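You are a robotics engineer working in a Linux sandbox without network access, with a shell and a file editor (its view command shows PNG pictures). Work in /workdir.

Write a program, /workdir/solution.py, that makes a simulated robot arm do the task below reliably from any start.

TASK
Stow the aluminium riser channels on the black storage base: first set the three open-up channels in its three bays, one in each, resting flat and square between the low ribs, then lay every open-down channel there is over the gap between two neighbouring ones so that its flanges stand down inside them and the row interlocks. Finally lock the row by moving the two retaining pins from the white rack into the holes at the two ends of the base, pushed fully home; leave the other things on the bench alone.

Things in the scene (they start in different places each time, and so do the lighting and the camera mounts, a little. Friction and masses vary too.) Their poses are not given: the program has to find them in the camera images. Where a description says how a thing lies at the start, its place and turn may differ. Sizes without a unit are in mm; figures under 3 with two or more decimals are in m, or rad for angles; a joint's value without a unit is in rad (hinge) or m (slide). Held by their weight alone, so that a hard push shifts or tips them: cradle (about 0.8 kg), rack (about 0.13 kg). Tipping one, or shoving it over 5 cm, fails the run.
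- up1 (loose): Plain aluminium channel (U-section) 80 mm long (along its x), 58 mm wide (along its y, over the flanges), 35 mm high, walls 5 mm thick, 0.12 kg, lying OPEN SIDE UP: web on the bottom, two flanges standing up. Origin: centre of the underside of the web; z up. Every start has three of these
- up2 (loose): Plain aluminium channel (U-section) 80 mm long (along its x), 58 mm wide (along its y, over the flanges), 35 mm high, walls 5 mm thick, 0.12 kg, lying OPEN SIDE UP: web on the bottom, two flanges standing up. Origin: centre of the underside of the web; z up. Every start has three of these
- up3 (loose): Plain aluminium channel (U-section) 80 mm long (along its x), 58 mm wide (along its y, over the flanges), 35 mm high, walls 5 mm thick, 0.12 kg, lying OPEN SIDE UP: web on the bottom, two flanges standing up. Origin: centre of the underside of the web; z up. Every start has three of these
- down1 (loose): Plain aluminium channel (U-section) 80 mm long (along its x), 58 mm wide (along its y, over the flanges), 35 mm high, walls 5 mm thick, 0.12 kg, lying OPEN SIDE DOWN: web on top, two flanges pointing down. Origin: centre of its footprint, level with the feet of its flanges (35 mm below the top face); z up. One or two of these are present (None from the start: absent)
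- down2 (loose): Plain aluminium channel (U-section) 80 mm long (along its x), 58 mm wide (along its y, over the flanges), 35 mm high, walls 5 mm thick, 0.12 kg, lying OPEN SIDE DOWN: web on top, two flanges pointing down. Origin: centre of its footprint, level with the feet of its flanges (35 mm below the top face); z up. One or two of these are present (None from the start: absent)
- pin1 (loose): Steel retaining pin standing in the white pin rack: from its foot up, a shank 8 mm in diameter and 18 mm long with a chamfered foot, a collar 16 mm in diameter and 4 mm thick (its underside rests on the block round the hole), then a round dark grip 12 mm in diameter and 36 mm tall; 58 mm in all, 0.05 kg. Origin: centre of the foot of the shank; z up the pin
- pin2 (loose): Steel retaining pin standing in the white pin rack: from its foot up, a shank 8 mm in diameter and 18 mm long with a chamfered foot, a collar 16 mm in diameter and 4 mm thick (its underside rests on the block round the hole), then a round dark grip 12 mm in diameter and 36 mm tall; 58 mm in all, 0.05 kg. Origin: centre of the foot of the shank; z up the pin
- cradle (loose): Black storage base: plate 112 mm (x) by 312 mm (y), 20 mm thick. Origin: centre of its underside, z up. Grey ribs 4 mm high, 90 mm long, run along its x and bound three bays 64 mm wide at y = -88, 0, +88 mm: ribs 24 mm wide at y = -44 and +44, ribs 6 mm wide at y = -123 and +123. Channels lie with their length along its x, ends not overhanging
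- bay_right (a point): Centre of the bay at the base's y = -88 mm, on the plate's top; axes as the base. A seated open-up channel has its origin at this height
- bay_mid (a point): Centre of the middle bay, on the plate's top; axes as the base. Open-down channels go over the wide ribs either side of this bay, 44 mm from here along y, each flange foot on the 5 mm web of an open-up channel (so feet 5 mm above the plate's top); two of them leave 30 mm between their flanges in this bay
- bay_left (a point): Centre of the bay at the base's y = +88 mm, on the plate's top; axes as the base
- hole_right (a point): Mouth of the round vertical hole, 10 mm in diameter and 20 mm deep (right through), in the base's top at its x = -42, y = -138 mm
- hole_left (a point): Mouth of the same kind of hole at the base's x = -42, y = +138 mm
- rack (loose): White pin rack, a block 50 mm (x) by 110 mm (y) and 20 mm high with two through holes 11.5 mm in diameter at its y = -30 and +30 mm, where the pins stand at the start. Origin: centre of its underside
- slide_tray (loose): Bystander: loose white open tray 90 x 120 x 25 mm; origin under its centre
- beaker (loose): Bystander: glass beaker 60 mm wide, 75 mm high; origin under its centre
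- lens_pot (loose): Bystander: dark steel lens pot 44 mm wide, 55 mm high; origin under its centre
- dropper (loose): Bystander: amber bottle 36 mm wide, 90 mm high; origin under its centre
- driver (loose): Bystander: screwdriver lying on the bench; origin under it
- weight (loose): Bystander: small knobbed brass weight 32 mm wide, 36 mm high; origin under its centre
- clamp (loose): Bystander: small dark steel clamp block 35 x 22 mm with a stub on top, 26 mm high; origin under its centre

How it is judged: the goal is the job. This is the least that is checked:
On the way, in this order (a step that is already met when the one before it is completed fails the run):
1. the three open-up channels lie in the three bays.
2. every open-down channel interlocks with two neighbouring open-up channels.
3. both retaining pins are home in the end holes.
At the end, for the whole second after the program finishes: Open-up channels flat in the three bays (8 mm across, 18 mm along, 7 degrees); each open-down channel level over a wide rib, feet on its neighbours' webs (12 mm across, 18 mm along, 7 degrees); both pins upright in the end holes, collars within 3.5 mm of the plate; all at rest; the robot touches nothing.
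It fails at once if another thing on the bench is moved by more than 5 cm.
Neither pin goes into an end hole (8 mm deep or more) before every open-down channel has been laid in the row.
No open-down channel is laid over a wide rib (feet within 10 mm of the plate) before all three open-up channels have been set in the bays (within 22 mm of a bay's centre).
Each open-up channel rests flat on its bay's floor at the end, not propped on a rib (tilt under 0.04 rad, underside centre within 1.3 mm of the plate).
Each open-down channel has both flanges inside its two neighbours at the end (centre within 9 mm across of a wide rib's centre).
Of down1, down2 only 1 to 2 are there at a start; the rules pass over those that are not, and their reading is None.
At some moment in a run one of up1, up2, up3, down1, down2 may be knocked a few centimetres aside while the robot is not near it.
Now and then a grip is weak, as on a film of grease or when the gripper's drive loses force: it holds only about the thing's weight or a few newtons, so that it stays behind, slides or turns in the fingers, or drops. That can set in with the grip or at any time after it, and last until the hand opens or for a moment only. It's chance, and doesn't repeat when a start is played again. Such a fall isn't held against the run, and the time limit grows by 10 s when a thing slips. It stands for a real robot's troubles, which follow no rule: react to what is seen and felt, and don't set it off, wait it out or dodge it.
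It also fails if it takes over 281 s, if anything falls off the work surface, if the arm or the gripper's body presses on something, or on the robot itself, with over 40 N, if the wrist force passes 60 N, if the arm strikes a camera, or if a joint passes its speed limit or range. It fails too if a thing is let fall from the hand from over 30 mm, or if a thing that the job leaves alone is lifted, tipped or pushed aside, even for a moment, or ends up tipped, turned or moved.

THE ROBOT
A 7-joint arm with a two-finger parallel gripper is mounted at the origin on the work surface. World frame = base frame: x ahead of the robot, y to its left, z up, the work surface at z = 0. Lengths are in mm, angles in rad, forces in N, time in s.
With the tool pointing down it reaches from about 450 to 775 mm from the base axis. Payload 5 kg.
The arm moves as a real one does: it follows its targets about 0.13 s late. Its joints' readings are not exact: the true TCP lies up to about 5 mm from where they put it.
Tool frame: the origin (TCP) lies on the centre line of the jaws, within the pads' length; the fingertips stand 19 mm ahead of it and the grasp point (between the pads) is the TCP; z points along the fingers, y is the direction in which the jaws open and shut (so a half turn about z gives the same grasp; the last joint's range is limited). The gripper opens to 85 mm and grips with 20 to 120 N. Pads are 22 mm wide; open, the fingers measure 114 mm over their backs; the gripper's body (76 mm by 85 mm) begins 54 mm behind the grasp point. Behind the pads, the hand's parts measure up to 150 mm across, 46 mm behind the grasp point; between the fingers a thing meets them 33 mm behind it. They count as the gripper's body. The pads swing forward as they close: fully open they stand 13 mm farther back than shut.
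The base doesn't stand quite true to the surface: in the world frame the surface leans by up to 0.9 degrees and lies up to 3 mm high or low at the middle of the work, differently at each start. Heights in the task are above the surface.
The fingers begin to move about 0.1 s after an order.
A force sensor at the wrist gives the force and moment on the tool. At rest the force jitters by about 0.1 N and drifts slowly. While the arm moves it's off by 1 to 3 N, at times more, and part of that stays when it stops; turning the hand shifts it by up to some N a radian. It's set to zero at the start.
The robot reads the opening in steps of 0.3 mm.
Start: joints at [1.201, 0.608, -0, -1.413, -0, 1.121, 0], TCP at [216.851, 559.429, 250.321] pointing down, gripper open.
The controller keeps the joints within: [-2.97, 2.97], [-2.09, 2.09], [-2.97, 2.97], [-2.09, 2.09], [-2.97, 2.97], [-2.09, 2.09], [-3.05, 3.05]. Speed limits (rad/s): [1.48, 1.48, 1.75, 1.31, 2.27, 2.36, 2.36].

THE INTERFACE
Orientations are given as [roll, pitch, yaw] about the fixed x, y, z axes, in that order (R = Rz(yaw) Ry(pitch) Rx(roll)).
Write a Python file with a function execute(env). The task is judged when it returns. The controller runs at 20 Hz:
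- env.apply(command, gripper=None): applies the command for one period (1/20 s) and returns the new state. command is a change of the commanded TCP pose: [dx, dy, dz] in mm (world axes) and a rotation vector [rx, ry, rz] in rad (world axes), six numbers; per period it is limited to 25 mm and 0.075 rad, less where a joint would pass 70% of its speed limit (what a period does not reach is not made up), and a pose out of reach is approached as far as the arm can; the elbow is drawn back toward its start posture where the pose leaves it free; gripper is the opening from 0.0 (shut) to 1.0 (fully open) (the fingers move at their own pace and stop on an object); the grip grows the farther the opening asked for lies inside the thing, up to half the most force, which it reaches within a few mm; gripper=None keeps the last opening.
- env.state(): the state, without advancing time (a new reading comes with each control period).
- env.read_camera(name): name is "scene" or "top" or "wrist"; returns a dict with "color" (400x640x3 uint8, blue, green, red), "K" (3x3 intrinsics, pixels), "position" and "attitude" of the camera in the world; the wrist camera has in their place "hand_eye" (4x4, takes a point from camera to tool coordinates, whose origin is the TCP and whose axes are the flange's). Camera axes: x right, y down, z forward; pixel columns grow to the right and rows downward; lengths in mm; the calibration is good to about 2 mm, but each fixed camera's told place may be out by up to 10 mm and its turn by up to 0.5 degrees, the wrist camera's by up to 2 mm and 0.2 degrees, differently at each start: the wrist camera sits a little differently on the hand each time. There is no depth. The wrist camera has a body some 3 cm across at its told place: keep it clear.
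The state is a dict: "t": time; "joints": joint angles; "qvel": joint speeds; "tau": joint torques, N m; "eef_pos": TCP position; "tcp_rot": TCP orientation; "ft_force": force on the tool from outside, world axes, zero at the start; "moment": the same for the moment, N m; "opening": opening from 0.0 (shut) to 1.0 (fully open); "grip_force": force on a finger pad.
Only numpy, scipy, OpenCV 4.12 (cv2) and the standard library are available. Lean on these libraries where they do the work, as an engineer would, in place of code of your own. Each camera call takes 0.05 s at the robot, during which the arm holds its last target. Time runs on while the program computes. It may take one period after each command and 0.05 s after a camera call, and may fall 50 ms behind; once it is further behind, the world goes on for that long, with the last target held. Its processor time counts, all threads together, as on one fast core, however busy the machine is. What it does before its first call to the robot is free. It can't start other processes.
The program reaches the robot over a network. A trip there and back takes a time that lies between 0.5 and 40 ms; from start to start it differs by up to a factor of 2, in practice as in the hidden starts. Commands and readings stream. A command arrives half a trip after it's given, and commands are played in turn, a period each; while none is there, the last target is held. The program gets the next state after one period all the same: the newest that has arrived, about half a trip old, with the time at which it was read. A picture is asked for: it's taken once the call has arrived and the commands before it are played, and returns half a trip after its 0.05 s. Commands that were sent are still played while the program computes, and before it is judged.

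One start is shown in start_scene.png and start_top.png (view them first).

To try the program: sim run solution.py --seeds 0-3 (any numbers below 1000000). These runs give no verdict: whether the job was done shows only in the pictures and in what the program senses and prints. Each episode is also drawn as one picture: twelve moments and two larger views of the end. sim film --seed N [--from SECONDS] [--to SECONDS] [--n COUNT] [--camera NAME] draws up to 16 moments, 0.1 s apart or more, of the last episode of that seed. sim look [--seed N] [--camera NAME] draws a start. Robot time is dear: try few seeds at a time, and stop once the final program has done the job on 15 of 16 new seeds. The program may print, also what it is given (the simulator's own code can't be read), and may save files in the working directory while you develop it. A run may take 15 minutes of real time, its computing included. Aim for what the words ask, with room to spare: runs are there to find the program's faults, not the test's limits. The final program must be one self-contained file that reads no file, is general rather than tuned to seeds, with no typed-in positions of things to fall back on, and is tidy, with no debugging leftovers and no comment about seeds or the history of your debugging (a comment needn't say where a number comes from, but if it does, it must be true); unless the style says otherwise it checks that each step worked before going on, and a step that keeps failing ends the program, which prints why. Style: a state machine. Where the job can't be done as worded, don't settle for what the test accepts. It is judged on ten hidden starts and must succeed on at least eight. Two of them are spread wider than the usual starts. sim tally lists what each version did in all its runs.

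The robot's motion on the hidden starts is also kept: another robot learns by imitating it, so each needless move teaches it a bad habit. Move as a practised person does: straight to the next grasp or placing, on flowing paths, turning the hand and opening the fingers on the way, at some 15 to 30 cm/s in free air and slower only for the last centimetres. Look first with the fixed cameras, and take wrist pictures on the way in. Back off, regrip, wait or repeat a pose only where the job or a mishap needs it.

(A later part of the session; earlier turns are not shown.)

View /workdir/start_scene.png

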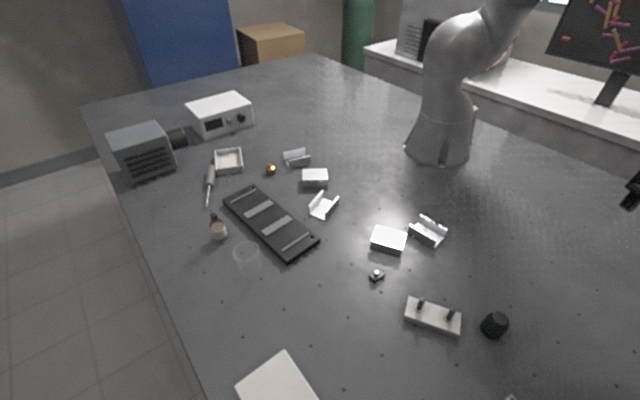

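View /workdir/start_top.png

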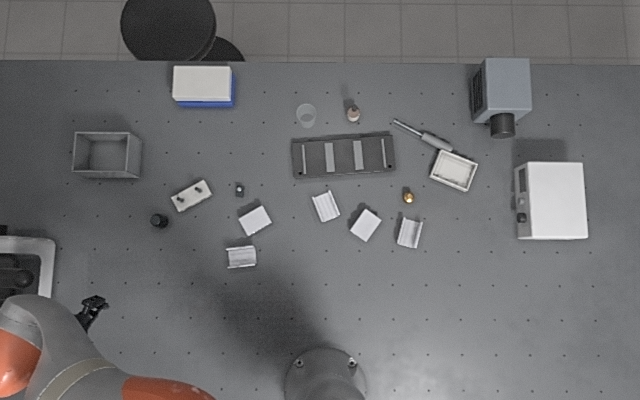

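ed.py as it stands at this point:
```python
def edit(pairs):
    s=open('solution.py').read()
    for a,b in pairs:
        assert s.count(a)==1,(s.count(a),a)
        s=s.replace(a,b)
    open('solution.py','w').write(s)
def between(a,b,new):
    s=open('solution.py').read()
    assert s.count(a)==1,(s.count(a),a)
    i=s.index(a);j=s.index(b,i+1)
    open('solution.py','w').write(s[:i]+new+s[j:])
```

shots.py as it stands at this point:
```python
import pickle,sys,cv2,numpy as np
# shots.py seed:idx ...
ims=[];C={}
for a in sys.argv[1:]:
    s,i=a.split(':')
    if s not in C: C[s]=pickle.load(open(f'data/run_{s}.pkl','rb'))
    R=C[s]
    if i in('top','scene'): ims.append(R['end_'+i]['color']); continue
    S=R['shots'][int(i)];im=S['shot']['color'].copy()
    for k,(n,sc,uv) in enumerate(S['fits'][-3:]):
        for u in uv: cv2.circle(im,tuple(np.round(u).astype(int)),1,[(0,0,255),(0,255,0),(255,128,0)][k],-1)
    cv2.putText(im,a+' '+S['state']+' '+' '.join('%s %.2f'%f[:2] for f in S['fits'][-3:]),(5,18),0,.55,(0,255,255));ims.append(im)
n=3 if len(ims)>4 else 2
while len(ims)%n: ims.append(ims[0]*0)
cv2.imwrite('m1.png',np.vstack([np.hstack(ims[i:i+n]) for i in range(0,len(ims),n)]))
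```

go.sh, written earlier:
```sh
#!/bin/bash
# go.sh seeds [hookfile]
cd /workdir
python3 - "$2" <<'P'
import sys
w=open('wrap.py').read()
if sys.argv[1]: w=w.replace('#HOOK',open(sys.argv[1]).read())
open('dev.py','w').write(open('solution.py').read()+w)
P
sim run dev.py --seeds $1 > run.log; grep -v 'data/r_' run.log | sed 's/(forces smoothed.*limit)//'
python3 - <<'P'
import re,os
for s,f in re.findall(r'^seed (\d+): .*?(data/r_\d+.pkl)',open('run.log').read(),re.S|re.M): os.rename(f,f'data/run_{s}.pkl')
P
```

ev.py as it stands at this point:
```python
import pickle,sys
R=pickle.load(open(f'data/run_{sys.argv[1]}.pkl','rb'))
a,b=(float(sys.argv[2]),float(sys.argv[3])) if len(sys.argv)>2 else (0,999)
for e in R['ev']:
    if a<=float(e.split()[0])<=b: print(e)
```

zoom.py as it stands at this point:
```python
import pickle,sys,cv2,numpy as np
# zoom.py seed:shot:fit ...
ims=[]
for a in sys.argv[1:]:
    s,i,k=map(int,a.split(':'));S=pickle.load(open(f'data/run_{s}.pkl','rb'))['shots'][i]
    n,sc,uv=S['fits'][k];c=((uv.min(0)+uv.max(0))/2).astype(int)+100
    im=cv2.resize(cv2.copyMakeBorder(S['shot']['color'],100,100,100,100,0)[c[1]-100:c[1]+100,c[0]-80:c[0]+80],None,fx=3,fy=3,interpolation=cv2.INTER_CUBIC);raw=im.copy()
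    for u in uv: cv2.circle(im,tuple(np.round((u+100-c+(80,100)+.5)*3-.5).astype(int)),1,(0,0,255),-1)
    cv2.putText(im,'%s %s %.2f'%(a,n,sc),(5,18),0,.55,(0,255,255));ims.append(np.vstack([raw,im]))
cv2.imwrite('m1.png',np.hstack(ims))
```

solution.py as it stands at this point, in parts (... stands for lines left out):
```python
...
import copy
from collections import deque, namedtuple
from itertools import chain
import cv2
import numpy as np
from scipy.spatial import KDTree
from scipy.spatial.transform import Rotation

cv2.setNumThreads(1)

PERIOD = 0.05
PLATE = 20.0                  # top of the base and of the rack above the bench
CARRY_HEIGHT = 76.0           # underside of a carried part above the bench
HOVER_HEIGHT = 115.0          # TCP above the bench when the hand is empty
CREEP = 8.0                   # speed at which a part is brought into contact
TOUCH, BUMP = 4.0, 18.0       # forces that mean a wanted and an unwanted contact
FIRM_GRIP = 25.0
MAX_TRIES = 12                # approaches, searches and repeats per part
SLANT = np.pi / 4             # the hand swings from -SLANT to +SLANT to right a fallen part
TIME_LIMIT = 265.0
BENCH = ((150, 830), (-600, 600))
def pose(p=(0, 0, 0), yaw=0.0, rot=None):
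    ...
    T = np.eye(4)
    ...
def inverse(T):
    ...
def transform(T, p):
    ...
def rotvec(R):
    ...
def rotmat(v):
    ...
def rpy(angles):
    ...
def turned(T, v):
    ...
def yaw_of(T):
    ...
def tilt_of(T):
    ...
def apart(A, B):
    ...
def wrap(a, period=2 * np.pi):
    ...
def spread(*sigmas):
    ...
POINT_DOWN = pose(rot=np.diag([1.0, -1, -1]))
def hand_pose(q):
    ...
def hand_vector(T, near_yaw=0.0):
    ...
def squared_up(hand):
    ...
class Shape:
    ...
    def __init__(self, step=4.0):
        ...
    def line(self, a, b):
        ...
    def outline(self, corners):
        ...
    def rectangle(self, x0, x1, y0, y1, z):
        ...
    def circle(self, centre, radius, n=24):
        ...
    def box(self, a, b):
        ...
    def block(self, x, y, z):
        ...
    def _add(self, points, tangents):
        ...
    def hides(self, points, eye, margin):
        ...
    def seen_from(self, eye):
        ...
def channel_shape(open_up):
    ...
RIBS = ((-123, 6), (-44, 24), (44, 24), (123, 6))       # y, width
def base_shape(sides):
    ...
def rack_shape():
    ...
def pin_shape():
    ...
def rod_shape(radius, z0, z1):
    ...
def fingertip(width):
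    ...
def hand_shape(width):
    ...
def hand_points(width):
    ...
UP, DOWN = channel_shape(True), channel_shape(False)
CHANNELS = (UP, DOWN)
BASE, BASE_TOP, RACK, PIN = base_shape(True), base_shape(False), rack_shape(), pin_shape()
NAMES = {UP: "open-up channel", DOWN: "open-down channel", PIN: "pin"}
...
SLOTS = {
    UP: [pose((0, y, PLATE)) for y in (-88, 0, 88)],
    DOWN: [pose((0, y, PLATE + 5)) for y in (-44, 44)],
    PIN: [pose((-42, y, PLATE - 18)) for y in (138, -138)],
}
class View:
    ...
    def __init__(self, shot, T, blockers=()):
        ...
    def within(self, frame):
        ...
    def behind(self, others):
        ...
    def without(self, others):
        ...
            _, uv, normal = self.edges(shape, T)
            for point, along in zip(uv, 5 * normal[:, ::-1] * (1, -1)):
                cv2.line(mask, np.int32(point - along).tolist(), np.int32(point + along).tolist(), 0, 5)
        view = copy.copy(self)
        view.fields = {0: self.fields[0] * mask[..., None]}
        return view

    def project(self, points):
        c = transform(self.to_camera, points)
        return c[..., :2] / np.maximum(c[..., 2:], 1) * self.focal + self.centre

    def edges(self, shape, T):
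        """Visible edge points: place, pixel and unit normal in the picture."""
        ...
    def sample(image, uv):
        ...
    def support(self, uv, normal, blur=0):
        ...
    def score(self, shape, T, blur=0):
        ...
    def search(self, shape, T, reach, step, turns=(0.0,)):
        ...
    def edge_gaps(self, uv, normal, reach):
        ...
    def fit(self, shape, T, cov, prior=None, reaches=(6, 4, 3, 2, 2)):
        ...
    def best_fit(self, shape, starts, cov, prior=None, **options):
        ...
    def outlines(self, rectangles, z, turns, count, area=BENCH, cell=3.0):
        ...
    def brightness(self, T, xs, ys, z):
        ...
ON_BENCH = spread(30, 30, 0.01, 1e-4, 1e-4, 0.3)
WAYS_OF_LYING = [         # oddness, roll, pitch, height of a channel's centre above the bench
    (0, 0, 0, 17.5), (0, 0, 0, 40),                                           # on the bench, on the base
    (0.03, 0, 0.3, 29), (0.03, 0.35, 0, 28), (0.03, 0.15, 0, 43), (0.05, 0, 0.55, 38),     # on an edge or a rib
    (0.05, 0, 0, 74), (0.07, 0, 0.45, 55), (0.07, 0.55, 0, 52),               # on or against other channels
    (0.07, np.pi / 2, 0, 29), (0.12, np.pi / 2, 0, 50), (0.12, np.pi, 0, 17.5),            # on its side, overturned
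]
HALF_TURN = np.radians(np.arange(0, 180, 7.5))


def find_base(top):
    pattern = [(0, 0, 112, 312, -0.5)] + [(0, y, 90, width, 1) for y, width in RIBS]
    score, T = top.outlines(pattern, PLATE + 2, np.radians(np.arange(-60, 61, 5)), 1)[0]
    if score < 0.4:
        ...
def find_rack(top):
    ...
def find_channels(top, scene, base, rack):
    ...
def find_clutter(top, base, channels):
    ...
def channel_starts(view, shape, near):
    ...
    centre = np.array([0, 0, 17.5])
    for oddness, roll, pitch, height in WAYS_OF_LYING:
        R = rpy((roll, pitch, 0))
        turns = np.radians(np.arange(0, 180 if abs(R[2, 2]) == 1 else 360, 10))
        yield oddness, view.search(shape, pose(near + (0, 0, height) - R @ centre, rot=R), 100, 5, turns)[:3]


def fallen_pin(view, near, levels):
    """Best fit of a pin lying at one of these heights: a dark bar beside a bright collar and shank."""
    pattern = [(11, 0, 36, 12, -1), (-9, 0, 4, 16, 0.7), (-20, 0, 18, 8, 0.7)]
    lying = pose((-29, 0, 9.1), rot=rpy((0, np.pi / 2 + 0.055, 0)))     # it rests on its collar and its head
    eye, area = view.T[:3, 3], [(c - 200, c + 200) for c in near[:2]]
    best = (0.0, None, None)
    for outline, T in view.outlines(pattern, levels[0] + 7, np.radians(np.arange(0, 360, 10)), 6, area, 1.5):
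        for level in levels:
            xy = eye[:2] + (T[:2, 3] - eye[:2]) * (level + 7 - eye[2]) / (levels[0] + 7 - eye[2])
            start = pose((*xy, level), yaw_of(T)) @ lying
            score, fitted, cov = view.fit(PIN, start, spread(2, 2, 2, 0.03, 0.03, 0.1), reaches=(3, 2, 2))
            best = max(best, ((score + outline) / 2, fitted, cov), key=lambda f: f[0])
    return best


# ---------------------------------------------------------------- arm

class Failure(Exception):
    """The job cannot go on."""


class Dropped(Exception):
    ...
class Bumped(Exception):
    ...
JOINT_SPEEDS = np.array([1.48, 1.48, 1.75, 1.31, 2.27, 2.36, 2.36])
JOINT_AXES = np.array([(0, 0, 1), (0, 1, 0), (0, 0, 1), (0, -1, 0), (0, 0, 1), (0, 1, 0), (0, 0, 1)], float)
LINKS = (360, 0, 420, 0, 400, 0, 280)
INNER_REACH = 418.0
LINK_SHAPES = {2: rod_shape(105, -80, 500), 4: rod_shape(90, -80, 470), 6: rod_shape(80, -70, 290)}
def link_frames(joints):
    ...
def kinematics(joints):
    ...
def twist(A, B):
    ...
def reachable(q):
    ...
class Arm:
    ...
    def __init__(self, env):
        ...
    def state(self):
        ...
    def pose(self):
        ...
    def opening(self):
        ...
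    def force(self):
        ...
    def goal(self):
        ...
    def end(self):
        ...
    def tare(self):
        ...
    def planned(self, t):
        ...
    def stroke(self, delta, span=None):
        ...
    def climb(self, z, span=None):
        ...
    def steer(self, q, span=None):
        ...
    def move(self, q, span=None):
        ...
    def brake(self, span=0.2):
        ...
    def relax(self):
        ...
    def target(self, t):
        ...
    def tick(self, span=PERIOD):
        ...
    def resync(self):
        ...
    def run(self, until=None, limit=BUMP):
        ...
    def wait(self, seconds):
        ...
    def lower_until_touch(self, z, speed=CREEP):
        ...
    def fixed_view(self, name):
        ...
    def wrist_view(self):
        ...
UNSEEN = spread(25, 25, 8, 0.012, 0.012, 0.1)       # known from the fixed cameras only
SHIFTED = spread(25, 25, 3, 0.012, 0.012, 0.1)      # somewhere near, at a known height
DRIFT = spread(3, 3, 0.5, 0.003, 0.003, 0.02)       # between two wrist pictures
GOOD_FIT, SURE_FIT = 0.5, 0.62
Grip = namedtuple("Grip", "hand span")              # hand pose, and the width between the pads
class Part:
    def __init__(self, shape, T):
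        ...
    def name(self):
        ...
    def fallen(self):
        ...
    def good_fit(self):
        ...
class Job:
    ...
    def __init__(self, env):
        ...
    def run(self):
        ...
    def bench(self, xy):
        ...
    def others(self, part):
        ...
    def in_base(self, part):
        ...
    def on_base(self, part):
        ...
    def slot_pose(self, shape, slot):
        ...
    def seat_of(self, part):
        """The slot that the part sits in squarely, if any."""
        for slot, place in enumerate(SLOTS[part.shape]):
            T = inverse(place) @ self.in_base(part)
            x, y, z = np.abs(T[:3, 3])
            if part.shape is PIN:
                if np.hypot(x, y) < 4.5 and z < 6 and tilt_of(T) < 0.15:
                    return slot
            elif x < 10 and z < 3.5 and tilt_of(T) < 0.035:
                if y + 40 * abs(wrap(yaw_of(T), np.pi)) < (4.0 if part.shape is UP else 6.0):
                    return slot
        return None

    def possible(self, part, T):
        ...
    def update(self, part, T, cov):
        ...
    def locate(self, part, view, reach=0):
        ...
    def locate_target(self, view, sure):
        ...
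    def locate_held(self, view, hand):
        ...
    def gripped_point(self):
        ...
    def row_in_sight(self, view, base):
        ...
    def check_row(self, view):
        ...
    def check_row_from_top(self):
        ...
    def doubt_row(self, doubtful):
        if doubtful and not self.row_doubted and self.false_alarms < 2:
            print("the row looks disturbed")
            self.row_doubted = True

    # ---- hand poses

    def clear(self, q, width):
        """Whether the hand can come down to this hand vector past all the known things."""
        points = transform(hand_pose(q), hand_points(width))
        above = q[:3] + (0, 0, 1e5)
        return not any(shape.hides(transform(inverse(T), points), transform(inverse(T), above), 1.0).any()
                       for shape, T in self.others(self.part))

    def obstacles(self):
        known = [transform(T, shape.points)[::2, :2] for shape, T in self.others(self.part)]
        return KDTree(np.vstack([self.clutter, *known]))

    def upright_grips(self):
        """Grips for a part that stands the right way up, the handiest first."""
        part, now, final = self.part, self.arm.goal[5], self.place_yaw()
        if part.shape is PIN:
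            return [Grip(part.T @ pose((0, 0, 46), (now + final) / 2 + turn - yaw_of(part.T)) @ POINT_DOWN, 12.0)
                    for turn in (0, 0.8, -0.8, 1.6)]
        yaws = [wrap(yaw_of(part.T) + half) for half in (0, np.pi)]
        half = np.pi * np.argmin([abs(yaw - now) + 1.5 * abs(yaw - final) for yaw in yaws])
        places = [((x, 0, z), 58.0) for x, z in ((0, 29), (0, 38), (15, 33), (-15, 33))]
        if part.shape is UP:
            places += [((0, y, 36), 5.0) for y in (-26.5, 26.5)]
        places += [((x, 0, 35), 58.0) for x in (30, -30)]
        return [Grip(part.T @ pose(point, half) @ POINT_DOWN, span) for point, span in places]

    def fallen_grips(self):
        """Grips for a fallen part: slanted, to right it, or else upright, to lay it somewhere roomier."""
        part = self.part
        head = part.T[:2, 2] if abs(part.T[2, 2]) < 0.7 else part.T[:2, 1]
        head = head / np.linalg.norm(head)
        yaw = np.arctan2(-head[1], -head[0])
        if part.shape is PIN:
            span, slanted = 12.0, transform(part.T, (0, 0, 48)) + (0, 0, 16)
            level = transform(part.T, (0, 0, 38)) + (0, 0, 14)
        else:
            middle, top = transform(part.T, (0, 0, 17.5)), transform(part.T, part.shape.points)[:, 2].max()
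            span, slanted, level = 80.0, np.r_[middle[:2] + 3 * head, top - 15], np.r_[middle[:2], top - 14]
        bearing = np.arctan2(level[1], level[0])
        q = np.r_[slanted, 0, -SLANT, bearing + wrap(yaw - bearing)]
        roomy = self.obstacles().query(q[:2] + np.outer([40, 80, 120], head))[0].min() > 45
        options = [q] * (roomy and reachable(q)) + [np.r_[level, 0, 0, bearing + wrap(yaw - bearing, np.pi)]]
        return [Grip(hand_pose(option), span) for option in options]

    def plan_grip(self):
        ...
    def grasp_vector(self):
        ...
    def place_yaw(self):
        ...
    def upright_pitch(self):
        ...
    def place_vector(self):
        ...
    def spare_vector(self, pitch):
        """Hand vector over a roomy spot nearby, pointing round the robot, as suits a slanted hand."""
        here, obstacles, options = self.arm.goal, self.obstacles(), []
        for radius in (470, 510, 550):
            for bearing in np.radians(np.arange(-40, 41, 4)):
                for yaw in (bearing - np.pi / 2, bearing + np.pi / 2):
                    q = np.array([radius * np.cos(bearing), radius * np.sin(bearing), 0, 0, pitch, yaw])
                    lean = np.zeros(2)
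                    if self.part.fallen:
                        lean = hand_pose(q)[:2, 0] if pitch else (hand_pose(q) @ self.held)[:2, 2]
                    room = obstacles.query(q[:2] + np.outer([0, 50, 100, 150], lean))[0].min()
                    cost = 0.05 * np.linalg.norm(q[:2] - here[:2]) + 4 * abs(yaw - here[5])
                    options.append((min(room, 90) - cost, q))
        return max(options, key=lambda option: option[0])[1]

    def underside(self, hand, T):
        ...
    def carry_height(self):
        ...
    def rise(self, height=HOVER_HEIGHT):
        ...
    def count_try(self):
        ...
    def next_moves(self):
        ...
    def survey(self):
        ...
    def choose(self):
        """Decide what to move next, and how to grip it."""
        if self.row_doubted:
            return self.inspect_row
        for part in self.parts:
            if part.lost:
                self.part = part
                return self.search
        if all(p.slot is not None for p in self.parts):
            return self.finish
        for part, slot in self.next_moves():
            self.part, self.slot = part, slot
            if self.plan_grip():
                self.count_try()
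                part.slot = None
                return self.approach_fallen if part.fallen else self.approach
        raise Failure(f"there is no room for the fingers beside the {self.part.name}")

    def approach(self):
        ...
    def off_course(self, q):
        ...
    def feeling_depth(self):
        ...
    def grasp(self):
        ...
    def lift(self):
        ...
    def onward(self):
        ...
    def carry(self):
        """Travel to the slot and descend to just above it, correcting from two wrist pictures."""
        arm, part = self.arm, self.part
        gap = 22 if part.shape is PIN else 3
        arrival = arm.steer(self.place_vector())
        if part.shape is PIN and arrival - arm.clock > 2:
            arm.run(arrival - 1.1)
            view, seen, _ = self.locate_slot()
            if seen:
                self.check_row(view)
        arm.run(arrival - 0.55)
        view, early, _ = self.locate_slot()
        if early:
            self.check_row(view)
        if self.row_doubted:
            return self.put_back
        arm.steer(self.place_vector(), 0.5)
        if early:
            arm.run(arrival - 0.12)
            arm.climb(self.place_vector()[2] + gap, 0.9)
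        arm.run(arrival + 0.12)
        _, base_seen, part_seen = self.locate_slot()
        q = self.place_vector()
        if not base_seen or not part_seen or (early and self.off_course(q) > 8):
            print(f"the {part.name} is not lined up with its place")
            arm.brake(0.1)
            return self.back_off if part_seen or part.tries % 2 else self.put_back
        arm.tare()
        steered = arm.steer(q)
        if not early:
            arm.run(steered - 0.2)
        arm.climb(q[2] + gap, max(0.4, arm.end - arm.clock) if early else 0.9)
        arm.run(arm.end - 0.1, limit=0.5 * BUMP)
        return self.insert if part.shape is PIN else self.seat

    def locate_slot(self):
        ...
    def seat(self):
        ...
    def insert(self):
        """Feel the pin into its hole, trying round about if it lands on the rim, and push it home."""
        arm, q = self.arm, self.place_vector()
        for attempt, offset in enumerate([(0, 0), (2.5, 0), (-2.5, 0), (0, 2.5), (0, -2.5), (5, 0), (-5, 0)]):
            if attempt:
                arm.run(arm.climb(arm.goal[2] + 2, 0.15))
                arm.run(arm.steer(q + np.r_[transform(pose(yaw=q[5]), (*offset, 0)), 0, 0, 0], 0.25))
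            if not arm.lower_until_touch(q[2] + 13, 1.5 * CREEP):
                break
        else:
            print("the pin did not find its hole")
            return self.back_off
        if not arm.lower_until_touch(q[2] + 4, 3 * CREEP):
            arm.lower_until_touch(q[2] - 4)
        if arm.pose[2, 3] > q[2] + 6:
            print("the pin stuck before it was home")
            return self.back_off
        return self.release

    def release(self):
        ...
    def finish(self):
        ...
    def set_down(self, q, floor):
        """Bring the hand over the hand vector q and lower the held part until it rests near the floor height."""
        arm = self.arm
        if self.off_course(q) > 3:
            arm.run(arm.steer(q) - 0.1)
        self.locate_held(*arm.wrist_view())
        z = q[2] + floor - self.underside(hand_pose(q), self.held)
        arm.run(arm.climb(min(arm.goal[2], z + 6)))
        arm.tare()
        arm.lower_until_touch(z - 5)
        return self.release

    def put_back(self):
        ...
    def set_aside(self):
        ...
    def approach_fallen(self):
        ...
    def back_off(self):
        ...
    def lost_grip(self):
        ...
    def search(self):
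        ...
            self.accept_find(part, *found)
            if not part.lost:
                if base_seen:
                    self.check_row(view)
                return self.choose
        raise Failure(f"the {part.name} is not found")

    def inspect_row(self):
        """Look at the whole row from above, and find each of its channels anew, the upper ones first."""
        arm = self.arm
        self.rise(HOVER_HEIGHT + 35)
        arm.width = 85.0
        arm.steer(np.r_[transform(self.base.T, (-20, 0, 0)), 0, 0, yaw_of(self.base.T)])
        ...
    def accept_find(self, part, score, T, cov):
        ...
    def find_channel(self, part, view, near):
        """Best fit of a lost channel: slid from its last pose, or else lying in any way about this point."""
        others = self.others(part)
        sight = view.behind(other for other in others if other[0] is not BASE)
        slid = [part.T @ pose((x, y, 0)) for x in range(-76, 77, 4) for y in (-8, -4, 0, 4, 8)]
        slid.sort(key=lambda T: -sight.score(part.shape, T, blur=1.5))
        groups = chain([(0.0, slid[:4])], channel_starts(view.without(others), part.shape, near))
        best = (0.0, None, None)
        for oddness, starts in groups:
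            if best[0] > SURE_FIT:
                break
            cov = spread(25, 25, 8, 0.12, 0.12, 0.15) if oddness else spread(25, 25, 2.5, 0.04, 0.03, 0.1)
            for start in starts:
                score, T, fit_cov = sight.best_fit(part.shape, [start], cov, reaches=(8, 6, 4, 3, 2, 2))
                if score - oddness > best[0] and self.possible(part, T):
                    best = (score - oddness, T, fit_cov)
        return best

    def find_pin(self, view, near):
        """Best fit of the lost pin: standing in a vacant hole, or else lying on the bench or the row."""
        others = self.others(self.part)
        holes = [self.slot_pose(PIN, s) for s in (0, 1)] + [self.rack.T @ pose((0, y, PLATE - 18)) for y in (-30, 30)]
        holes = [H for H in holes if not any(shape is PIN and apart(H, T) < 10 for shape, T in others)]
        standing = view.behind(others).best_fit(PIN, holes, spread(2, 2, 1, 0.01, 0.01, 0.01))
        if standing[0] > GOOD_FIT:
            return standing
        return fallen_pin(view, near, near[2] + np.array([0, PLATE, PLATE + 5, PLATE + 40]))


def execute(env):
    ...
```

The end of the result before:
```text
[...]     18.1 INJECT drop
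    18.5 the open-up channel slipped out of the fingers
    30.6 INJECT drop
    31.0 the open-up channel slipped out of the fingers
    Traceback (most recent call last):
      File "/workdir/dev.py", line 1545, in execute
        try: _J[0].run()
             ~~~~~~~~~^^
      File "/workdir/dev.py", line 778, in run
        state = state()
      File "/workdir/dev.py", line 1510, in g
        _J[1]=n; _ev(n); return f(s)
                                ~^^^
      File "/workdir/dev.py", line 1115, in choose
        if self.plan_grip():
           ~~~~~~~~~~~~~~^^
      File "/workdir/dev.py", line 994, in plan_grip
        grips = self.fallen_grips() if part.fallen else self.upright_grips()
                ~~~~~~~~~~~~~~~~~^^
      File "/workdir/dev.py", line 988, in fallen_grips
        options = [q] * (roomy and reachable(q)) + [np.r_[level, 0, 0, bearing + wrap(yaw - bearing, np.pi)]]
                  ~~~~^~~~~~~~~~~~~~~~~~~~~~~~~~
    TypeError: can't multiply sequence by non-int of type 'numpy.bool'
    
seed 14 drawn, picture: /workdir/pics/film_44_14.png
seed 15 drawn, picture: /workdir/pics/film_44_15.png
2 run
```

```bash
cd /workdir; python3 - <<'E'
from ed import *
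edit([("""        options = [q] * (roomy and reachable(q)) + [np.r_[level, 0, 0, bearing + wrap(yaw - bearing, np.pi)]]
""","""        options = [q] if roomy and reachable(q) else []
        options.append(np.r_[level, 0, 0, bearing + wrap(yaw - bearing, np.pi)])
""")])
E
cat > evs.py <<'E'
import pickle,sys,re
R=pickle.load(open(f'data/run_{sys.argv[1]}.pkl','rb'));a,b=float(sys.argv[2]),float(sys.argv[3]);best={};out=[]
for e in R['ev']:
    w=e.split()
    if not a<=float(w[0])<=b or w[1]=='choose': continue
    if w[1][0]=='#':
        k=(w[1],w[2])
        if w[2] in('BASE','RACK') and len(sys.argv)<5: continue
        if k in best:
            if float(w[3])>float(out[best[k]].split()[3]): out[best[k]]=e
            continue
        best[k]=len(out)
    out.append(e)
print('\n'.join(re.sub(' +',' ',o) for o in out))
E
python3 evs.py 12 20 40; python3 evs.py 12 60 99;echo; python3 evs.py 13 32 99; echo; python3 evs.py 14 36 99;echo; python3 evs.py 15 30 99
python3 - <<'E'
import pickle
for s in (12,13,14,15):
    R=pickle.load(open(f'data/run_{s}.pkl','rb'));print(s,[i for i,S in enumerate(R['shots']) if S['state'] in('search','inspect_row')])
R=pickle.load(open(f'data/run_12.pkl','rb'))
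import numpy as np
print([(round(k[2]['t'],1),k[4],round(np.linalg.norm(k[2]['ft_force']))) for k in R['ticks'] if np.linalg.norm(k[2]['ft_force'])>30])
E
```

```text
20.12 held 0.66 -0.0 0.4 -29.1 | -0.0 0.6 180.0 d=[-0.1 -0. -0.2]
20.12 #16 UP 0.85 n=98 691.9 86.0 26.8 | 0.0 -0.5 -5.4
20.12 !! the row looks disturbed
20.12 put_back
22.40 held 0.59 0.0 0.7 -29.1 | -0.0 0.6 180.0 d=[ 0. -0.3 0. ]
23.95 lower True dz=-26.4 F=[-6.6 -4. 37.7]
23.95 release
24.67 #18 UP 0.75 n=127 395.0 268.4 1.7 | -0.3 0.2 148.0
24.67 seat None -312.7 241.8 -1.1 | -0.1 -0.5 153.4
24.67 inspect_row
27.07 #19 UP 0.79 n=153 691.9 86.5 26.5 | 0.6 -0.6 -5.4
27.07 seat None 51.1 -86.0 20.5 | 0.4 0.9 -172.0
27.07 seat 2 -0.0 88.7 19.6 | 0.8 0.2 0.0
27.07 approach
28.78 #20 UP 0.77 n=122 726.5 -92.3 28.7 | 0.6 1.2 -177.5
29.45 #21 UP 0.80 n=128 726.7 -92.6 28.6 | 0.6 1.1 -177.7
30.05 grasp
30.85 lift
31.35 carry
31.47 held 0.69 0.2 0.4 -29.6 | -0.0 0.9 180.0 d=[-0.2 -0. 0.3]
32.18 held 0.69 0.2 0.5 -29.9 | -0.0 1.0 180.0 d=[-0. -0.1 0.3]
32.68 seat
33.18 lower True dz=-0.0 F=[-2.6 -0.7 9.7]
33.18 release
33.79 #24 UP 0.64 n=132 675.2 -89.7 27.5 | 0.1 0.5 174.5
33.79 seat 0 -0.2 -88.0 20.1 | 0.0 -0.3 180.0
33.79 approach
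35.83 #25 UP 0.76 n=140 394.7 269.2 1.6 | -0.2 0.3 148.0
36.48 #26 UP 0.77 n=119 395.3 268.0 1.3 | -0.3 0.4 148.0
37.12 grasp
37.12 #27 UP 0.52 n=156 691.2 89.0 19.6 | 0.8 0.2 -7.1
37.52 lift
37.92 carry
39.59 held 0.67 -0.1 0.4 -30.1 | -0.0 0.6 180.0 d=[-0.3 -0. 0.9]
39.59 #28 UP 0.85 n=97 693.3 85.1 26.5 | 0.4 -0.7 -5.3
60.06 carry
60.52 held 0.15 -0.0 0.4 -46.1 | 0.0 -0.0 125.9 d=[0. 0. 0.]
60.67 !! INJECT drop
61.08 !! the pin slipped out of the fingers
61.08 lost_grip
61.08 search
61.89 #47 PIN 0.48 n=28 596.9 250.5 7.0 | -0.1 -0.3 165.8
61.89 seat None -60.9 174.9 28.7 | 164.2 86.9 -109.4
61.89 #47 UP 0.69 n=82 690.8 87.1 27.3 | 0.9 -0.7 -5.4

32.09 !! INJECT drop
32.49 held -0.11 -0.0 -0.5 -46.1 | 0.0 -0.0 91.6 d=[0. 0. 0.]
32.60 !! the pin slipped out of the fingers
32.60 lost_grip
32.60 search
33.61 #30 PIN 0.59 n=64 567.0 217.4 5.8 | 0.2 -0.6 -3.9
33.61 seat 0 -41.9 137.5 2.0 | -0.0 -0.1 0.0
33.61 #30 UP 0.76 n=123 604.3 165.5 24.6 | -0.2 -0.1 176.0
33.61 approach
35.09 #31 PIN 0.50 n=94 554.9 332.7 10.0 | -0.0 -0.0 132.9
35.79 #32 PIN 0.55 n=96 554.6 333.2 9.9 | 0.0 -0.0 132.9
36.40 grasp
36.40 #33 UP 0.72 n=128 612.1 169.2 20.4 | -0.2 -0.6 176.2
36.40 #33 DOWN 0.75 n=66 605.5 35.6 24.5 | 0.0 -0.6 176.0
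36.88 lift
37.27 carry
38.33 held 0.20 -0.0 -0.5 -46.1 | 0.0 -0.0 136.8 d=[0. 0. 0.]
38.33 #34 UP 0.82 n=116 602.3 162.7 24.5 | -0.7 -0.1 175.4
38.33 !! INJECT drop
38.79 !! the pin slipped out of the fingers
38.79 lost_grip
38.79 search
39.94 #35 PIN 0.00 n=0 546.0 -57.6 4.9 | 0.2 -0.4 -3.9
39.94 seat None -42.4 -56.1 35.4 | 172.3 86.8 -93.2
39.94 #35 UP 0.69 n=68 597.0 77.6 23.5 | -0.2 -0.3 176.4
39.94 #35 DOWN 0.70 n=67 597.2 33.3 27.0 | -0.2 -0.2 175.9

36.29 !! INJECT drop
36.55 #29 DOWN 0.33 n=32 -16.5 0.3 33.8 | -180.0 -34.2 0.0
36.55 held -0.09 -0.0 -0.0 -29.3 | -0.0 -0.1 -0.0 d=[0. 0. 0.]
36.55 #29 UP 0.74 n=80 658.6 13.9 24.6 | -0.3 -0.2 5.9
36.88 !! the open-down channel slipped out of the fingers
36.88 lost_grip
36.88 search
37.98 #30 DOWN 0.59 n=86 576.6 -4.9 13.1 | 24.2 -0.1 -110.1
37.98 seat None -83.7 -8.7 9.4 | 23.7 -0.1 -116.6
37.98 #30 UP 0.79 n=118 661.1 12.4 24.5 | -0.3 -0.3 8.5
37.98 !! the row looks disturbed
37.98 inspect_row
41.16 #31 DOWN 0.62 n=118 576.3 -4.9 13.1 | 24.1 -0.1 -110.2
41.16 seat None -83.9 -9.0 9.5 | 23.7 -0.2 -116.5
41.16 #31 UP 0.80 n=112 661.0 12.5 24.5 | -0.4 -0.3 8.5
41.16 seat 1 2.3 -1.2 20.3 | -0.2 0.1 2.1
41.16 seat 2 -1.5 88.7 18.9 | 0.6 0.3 0.2
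41.16 seat 0 -1.5 -88.3 19.3 | 0.5 -0.4 179.1
41.16 approach
46.00 #32 DOWN 0.61 n=111 576.5 -6.1 12.3 | 24.0 -0.0 -109.7
46.80 #33 DOWN 0.74 n=97 577.6 -6.4 11.8 | 23.8 -0.2 -110.1
47.40 grasp
48.60 !! no firm hold on the open-down channel
48.60 release
49.31 #34 DOWN 0.32 n=98 573.3 -7.3 11.5 | 24.2 0.1 -110.0
49.31 search
50.52 #35 DOWN 0.85 n=114 585.0 -7.5 34.2 | 90.0 -1.4 -109.6
50.52 seat None -76.5 -11.4 30.7 | 89.6 -1.4 -116.1
50.52 #35 UP 0.87 n=132 662.1 11.2 24.5 | -0.6 -0.3 8.2

30.57 !! INJECT drop
30.88 #24 UP 0.33 n=90 -5.5 -0.9 44.0 | 180.0 8.7 180.0
30.88 held 0.11 -0.0 2.0 -29.3 | 0.0 0.2 -180.0 d=[0. 0. 0.]
31.00 !! the open-up channel slipped out of the fingers
31.00 lost_grip
31.00 search
32.11 #25 UP 0.72 n=89 621.4 47.4 58.7 | 86.0 3.0 -9.5
32.11 seat None -24.1 -70.8 56.5 | 85.1 3.1 -1.9
12 [19, 47]
13 [30, 35]
14 [4, 15, 20, 30, 31, 35]
15 [5, 15, 25]
[(23.9, 'put_back', 36), (24.0, 'release', 55), (24.1, 'release', 36)]
```

```bash
cd /workdir; python3 shots.py 12:47 13:35 14:30 14:33 14:35 15:25
```

View /workdir/m1.png

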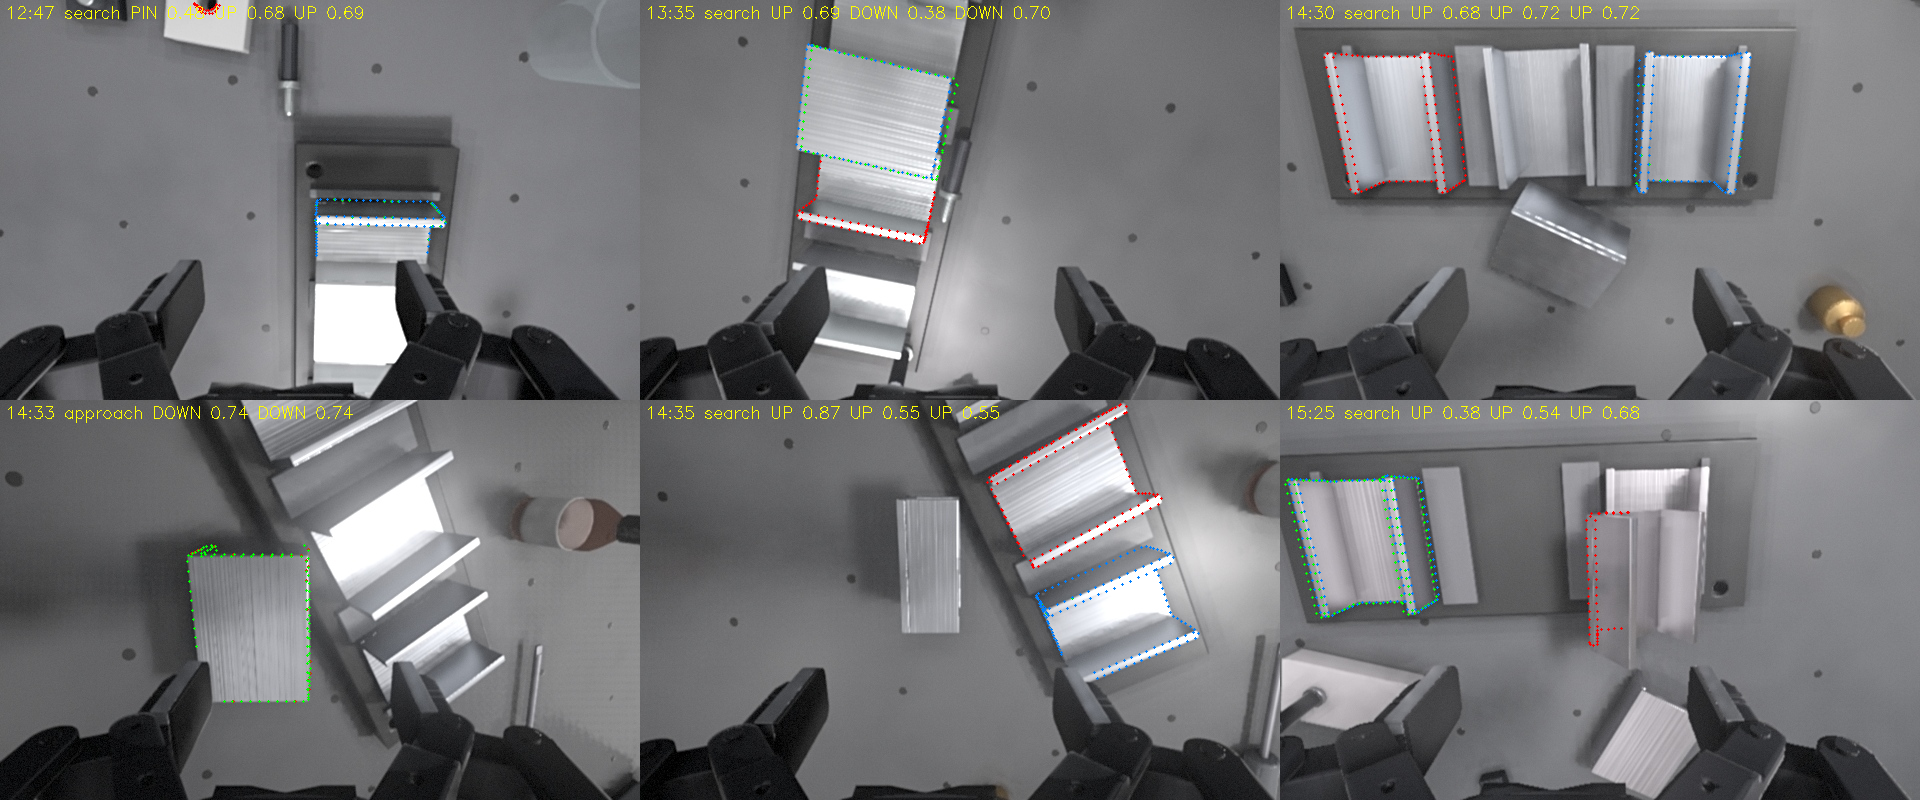

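```bash
cd /workdir; python3 - <<'E'
import pickle,glob
for f in sorted(glob.glob('data/run_*.pkl')):
    R=pickle.load(open(f,'rb'));o=[];prev=False
    for k in R['ticks']:
        w=k[4] in('lift','carry','seat','insert','put_back') and k[2]['grip_force']<25
        if w and not prev:o.append((round(k[2]['t'],1),k[4],round(k[2]['grip_force'])))
        prev=w
    print(f,sum(e.endswith(' lift') for e in R['ev']),o)
E
python3 - <<'E'
from ed import *
edit([("CREEP = 8.0 ","CREEP = 6.0 "),
("gap = 22 if part.shape is PIN else 3","gap = 23 if part.shape is PIN else 2.5"),
("q[2] + 13, 1.5 * CREEP","q[2] + 15, 2 * CREEP"),
("q[2] + 4, 3 * CREEP","q[2] + 4, 4 * CREEP"),
("""        arm.run(arm.climb(min(arm.goal[2], z + 6)))
        arm.tare()
        arm.lower_until_touch(z - 5)
""","""        arm.run(arm.climb(min(arm.goal[2], z + 4.5)))
        arm.tare()
        arm.lower_until_touch(z + 1.5, 0.7 * CREEP)
"""),
("and lower the held part until it rests near the floor height.","and lower the held part to just above the floor height."),
("""        options = [q] if roomy and reachable(q) else []
        options.append(np.r_[level, 0, 0, bearing + wrap(yaw - bearing, np.pi)])
        return [Grip(hand_pose(option), span) for option in options]
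""","""        grips = [Grip(hand_pose(q), span)] if roomy and reachable(q) else []
        grips.append(Grip(hand_pose(np.r_[level, 0, 0, bearing + wrap(yaw - bearing, np.pi)]), span))
        crosswise = hand_pose(np.r_[level, 0, 0, bearing + wrap(yaw + np.pi / 2 - bearing, np.pi)])
        if part.shape is PIN:
            crosswise[:3, 3] = transform(part.T, (0, 0, 29)) + (0, 0, 9)
            return grips + [Grip(crosswise @ pose((x, 0, 0)), 58.0) for x in (0, 6, -6)]
        return grips + [Grip(crosswise, 35.0 if abs(part.T[2, 2]) < 0.7 else 58.0)]
"""),
("""        if part.shape is PIN:
            span, slanted = 12.0""","""        if part.shape is PIN:
            span, slanted = 12.0"""),
("""np.r_[middle[:2] + 3 * head, top - 15], np.r_[middle[:2], top - 14]""","""np.r_[middle[:2] + 3 * head, top - 15], np.r_[middle[:2], top - 12]"""),
("""                for yaw in (bearing - np.pi / 2, bearing + np.pi / 2):
                    q = np.array([radius * np.cos(bearing), radius * np.sin(bearing), 0, 0, pitch, yaw])
""","""                for yaw in bearing + np.array(turns):
                    q = np.array([radius * np.cos(bearing), radius * np.sin(bearing), 0, 0, pitch, yaw])
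"""),
("""        here, obstacles, options = self.arm.goal, self.obstacles(), []
""","""        here, obstacles, options = self.arm.goal, self.obstacles(), []
        turns = (0.0,) if abs(self.held[1, 2]) > 0.7 else (-np.pi / 2, np.pi / 2)
"""),
("nearby, pointing round the robot, as suits a slanted hand.","nearby, where a fallen part points round the robot, as suits a slanted grip."),
("""        return fallen_pin(view, near, near[2] + np.array([0, PLATE, PLATE + 5, PLATE + 40]))
""","""        best = (0.0, None, None)
        for outline, heading in lying_pins(view, near):
            for level in near[2] + np.array([0, PLATE, PLATE + 5, PLATE + 40]):
                start = pose(view.carried_to(heading[:3, 3], level + 7) - (0, 0, 7), yaw_of(heading)) @ LYING_PIN
                axis = transform(start, [(0, 0, 20), (0, 0, 35), (0, 0, 50)])
                if self.covered(axis, 0).any() or (level > near[2] and not self.covered(axis - (0, 0, 11), 2).all()):
                    continue
                score, T, cov = view.fit(PIN, start, spread(2, 2, 1, 0.03, 0.03, 0.1), reaches=(3, 2, 2))
                best = max(best, ((score + outline) / 2, T, cov), key=lambda found: found[0])
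        return best
"""),
("""    def project(self, points):""","""    def carried_to(self, point, z):
        \"\"\"The point at height z on the line of sight through this one.\"\"\"
        eye = self.T[:3, 3]
        return eye + (point - eye) * (z - eye[2]) / (point[2] - eye[2])

    def project(self, points):"""),
("HALF_TURN = np","LYING_PIN = pose((-29, 0, 9.1), rot=rpy((0, np.pi / 2 + 0.055, 0)))      # on its collar and its head\nHALF_TURN = np"),
])
between("def fallen_pin(","# ---------------------------------------------------------------- arm",'''def lying_pins(view, near):
    """(score, pose) of what looks like a lying pin about a point of the bench: dark grip, bright collar and shank."""
    pattern = [(11, 0, 36, 12, -1), (-9, 0, 4, 16, 0.7), (-20, 0, 18, 8, 0.7)]
    area, z = [(c - 200, c + 200) for c in near[:2]], near[2] + 15
    found = view.outlines(pattern, z, np.radians(np.arange(0, 360, 10)), 6, area, 1.5)
    return [(score, pose((0, 0, z)) @ T) for score, T in found]


''')
between("    def clear(self","    def obstacles",'''    def covered(self, points, margin):
        """Which points lie in or under one of the other known things."""
        sky = points.mean(0) + (0, 0, 1e5)
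        return np.any([shape.hides(transform(inverse(T), points), transform(inverse(T), sky), margin)
                       for shape, T in self.others(self.part)], axis=0)

    def clear(self, q, width):
        """Whether the hand can come down to this hand vector past all the known things."""
        return not self.covered(transform(hand_pose(q), hand_points(width)), 1.0).any()

''')
E
cat > hook3.py <<'E'
_sv=Job.survey
def _survey(s):
    r=_sv(s)
    if s.parts: pass
    return r
E
./go.sh 12-13 hook1.py;  ./go.sh 14-15 hook2.py
```

```text
data/run_1.pkl 8 [(43.6, 'lift', 9)]
data/run_10.pkl 7 []
data/run_11.pkl 15 []
data/run_12.pkl 8 [(60.8, 'carry', 0)]
data/run_13.pkl 6 [(31.6, 'carry', 10), (38.5, 'carry', 0)]
data/run_14.pkl 6 [(4.7, 'carry', 0), (17.9, 'carry', 0), (23.5, 'carry', 0), (36.4, 'carry', 0)]
data/run_15.pkl 5 [(6.3, 'carry', 0), (18.2, 'carry', 0), (30.7, 'carry', 0)]
data/run_2.pkl 12 [(44.7, 'carry', 10), (62.8, 'lift', 6)]
data/run_3.pkl 6 []
data/run_4.pkl 6 []
data/run_5.pkl 7 []
data/run_6.pkl 6 []
data/run_7.pkl 7 []
data/run_8.pkl 6 []
data/run_9.pkl 7 []
seed 12: ran (94.12 s, 5.77 s of it while the program computed)
  peaks : {'wrist_N': 24.84, 'joint_speed': 0.69}
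  printed:
    20.0 the row looks disturbed
    59.7 the grip on the pin is weak
    64.1 INJECT drop
    64.5 the pin slipped out of the fingers
    68.9 INJECT drop
    69.4 the pin slipped out of the fingers
    92.6 stopped: there is no room for the fingers beside the pin
seed 13: ran (49.38 s, 2.59 s of it while the program computed)
  peaks : {'wrist_N': 27.69, 'joint_speed': 0.58}
  printed:
    10.5 the grip on the open-up channel is weak
    34.5 the grip on the pin is weak
    39.3 INJECT drop
    39.8 the pin slipped out of the fingers
    46.4 INJECT drop
    46.8 the pin slipped out of the fingers
    47.9 all channels are stowed and both pins are home
seed 12 drawn, picture: /workdir/pics/film_46_12.png
seed 13 drawn, picture: /workdir/pics/film_46_13.png
2 run
seed 14: ran (89.65 s, 9.01 s of it while the program computed)
  peaks : {'wrist_N': 23.1, 'joint_speed': 0.62}
  printed:
    5.1 INJECT drop
    5.6 the open-up channel slipped out of the fingers
    17.6 INJECT drop
    18.0 the open-up channel slipped out of the fingers
    28.9 INJECT drop
    29.3 the open-up channel slipped out of the fingers
    40.0 INJECT drop
    40.4 the open-down channel is not lined up with its place
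    40.5 the open-down channel slipped out of the fingers
    59.2 INJECT drop
    59.7 the open-down channel slipped out of the fingers
    88.0 all channels are stowed and both pins are home
seed 15: ran (96.78 s, 9.98 s of it while the program computed)
  peaks : {'wrist_N': 22.21, 'joint_speed': 0.61}
  printed:
    5.0 INJECT drop
    5.4 the open-up channel slipped out of the fingers
    19.9 INJECT drop
    20.4 the open-up channel slipped out of the fingers
    31.6 INJECT drop
    32.1 the open-up channel slipped out of the fingers
    43.0 INJECT drop
    43.4 the open-down channel slipped out of the fingers
    48.4 the row looks disturbed
    77.0 the row looks disturbed
    95.2 all channels are stowed and both pins are home
seed 14 drawn, picture: /workdir/pics/film_48_14.png
seed 15 drawn, picture: /workdir/pics/film_48_15.png
2 run
```

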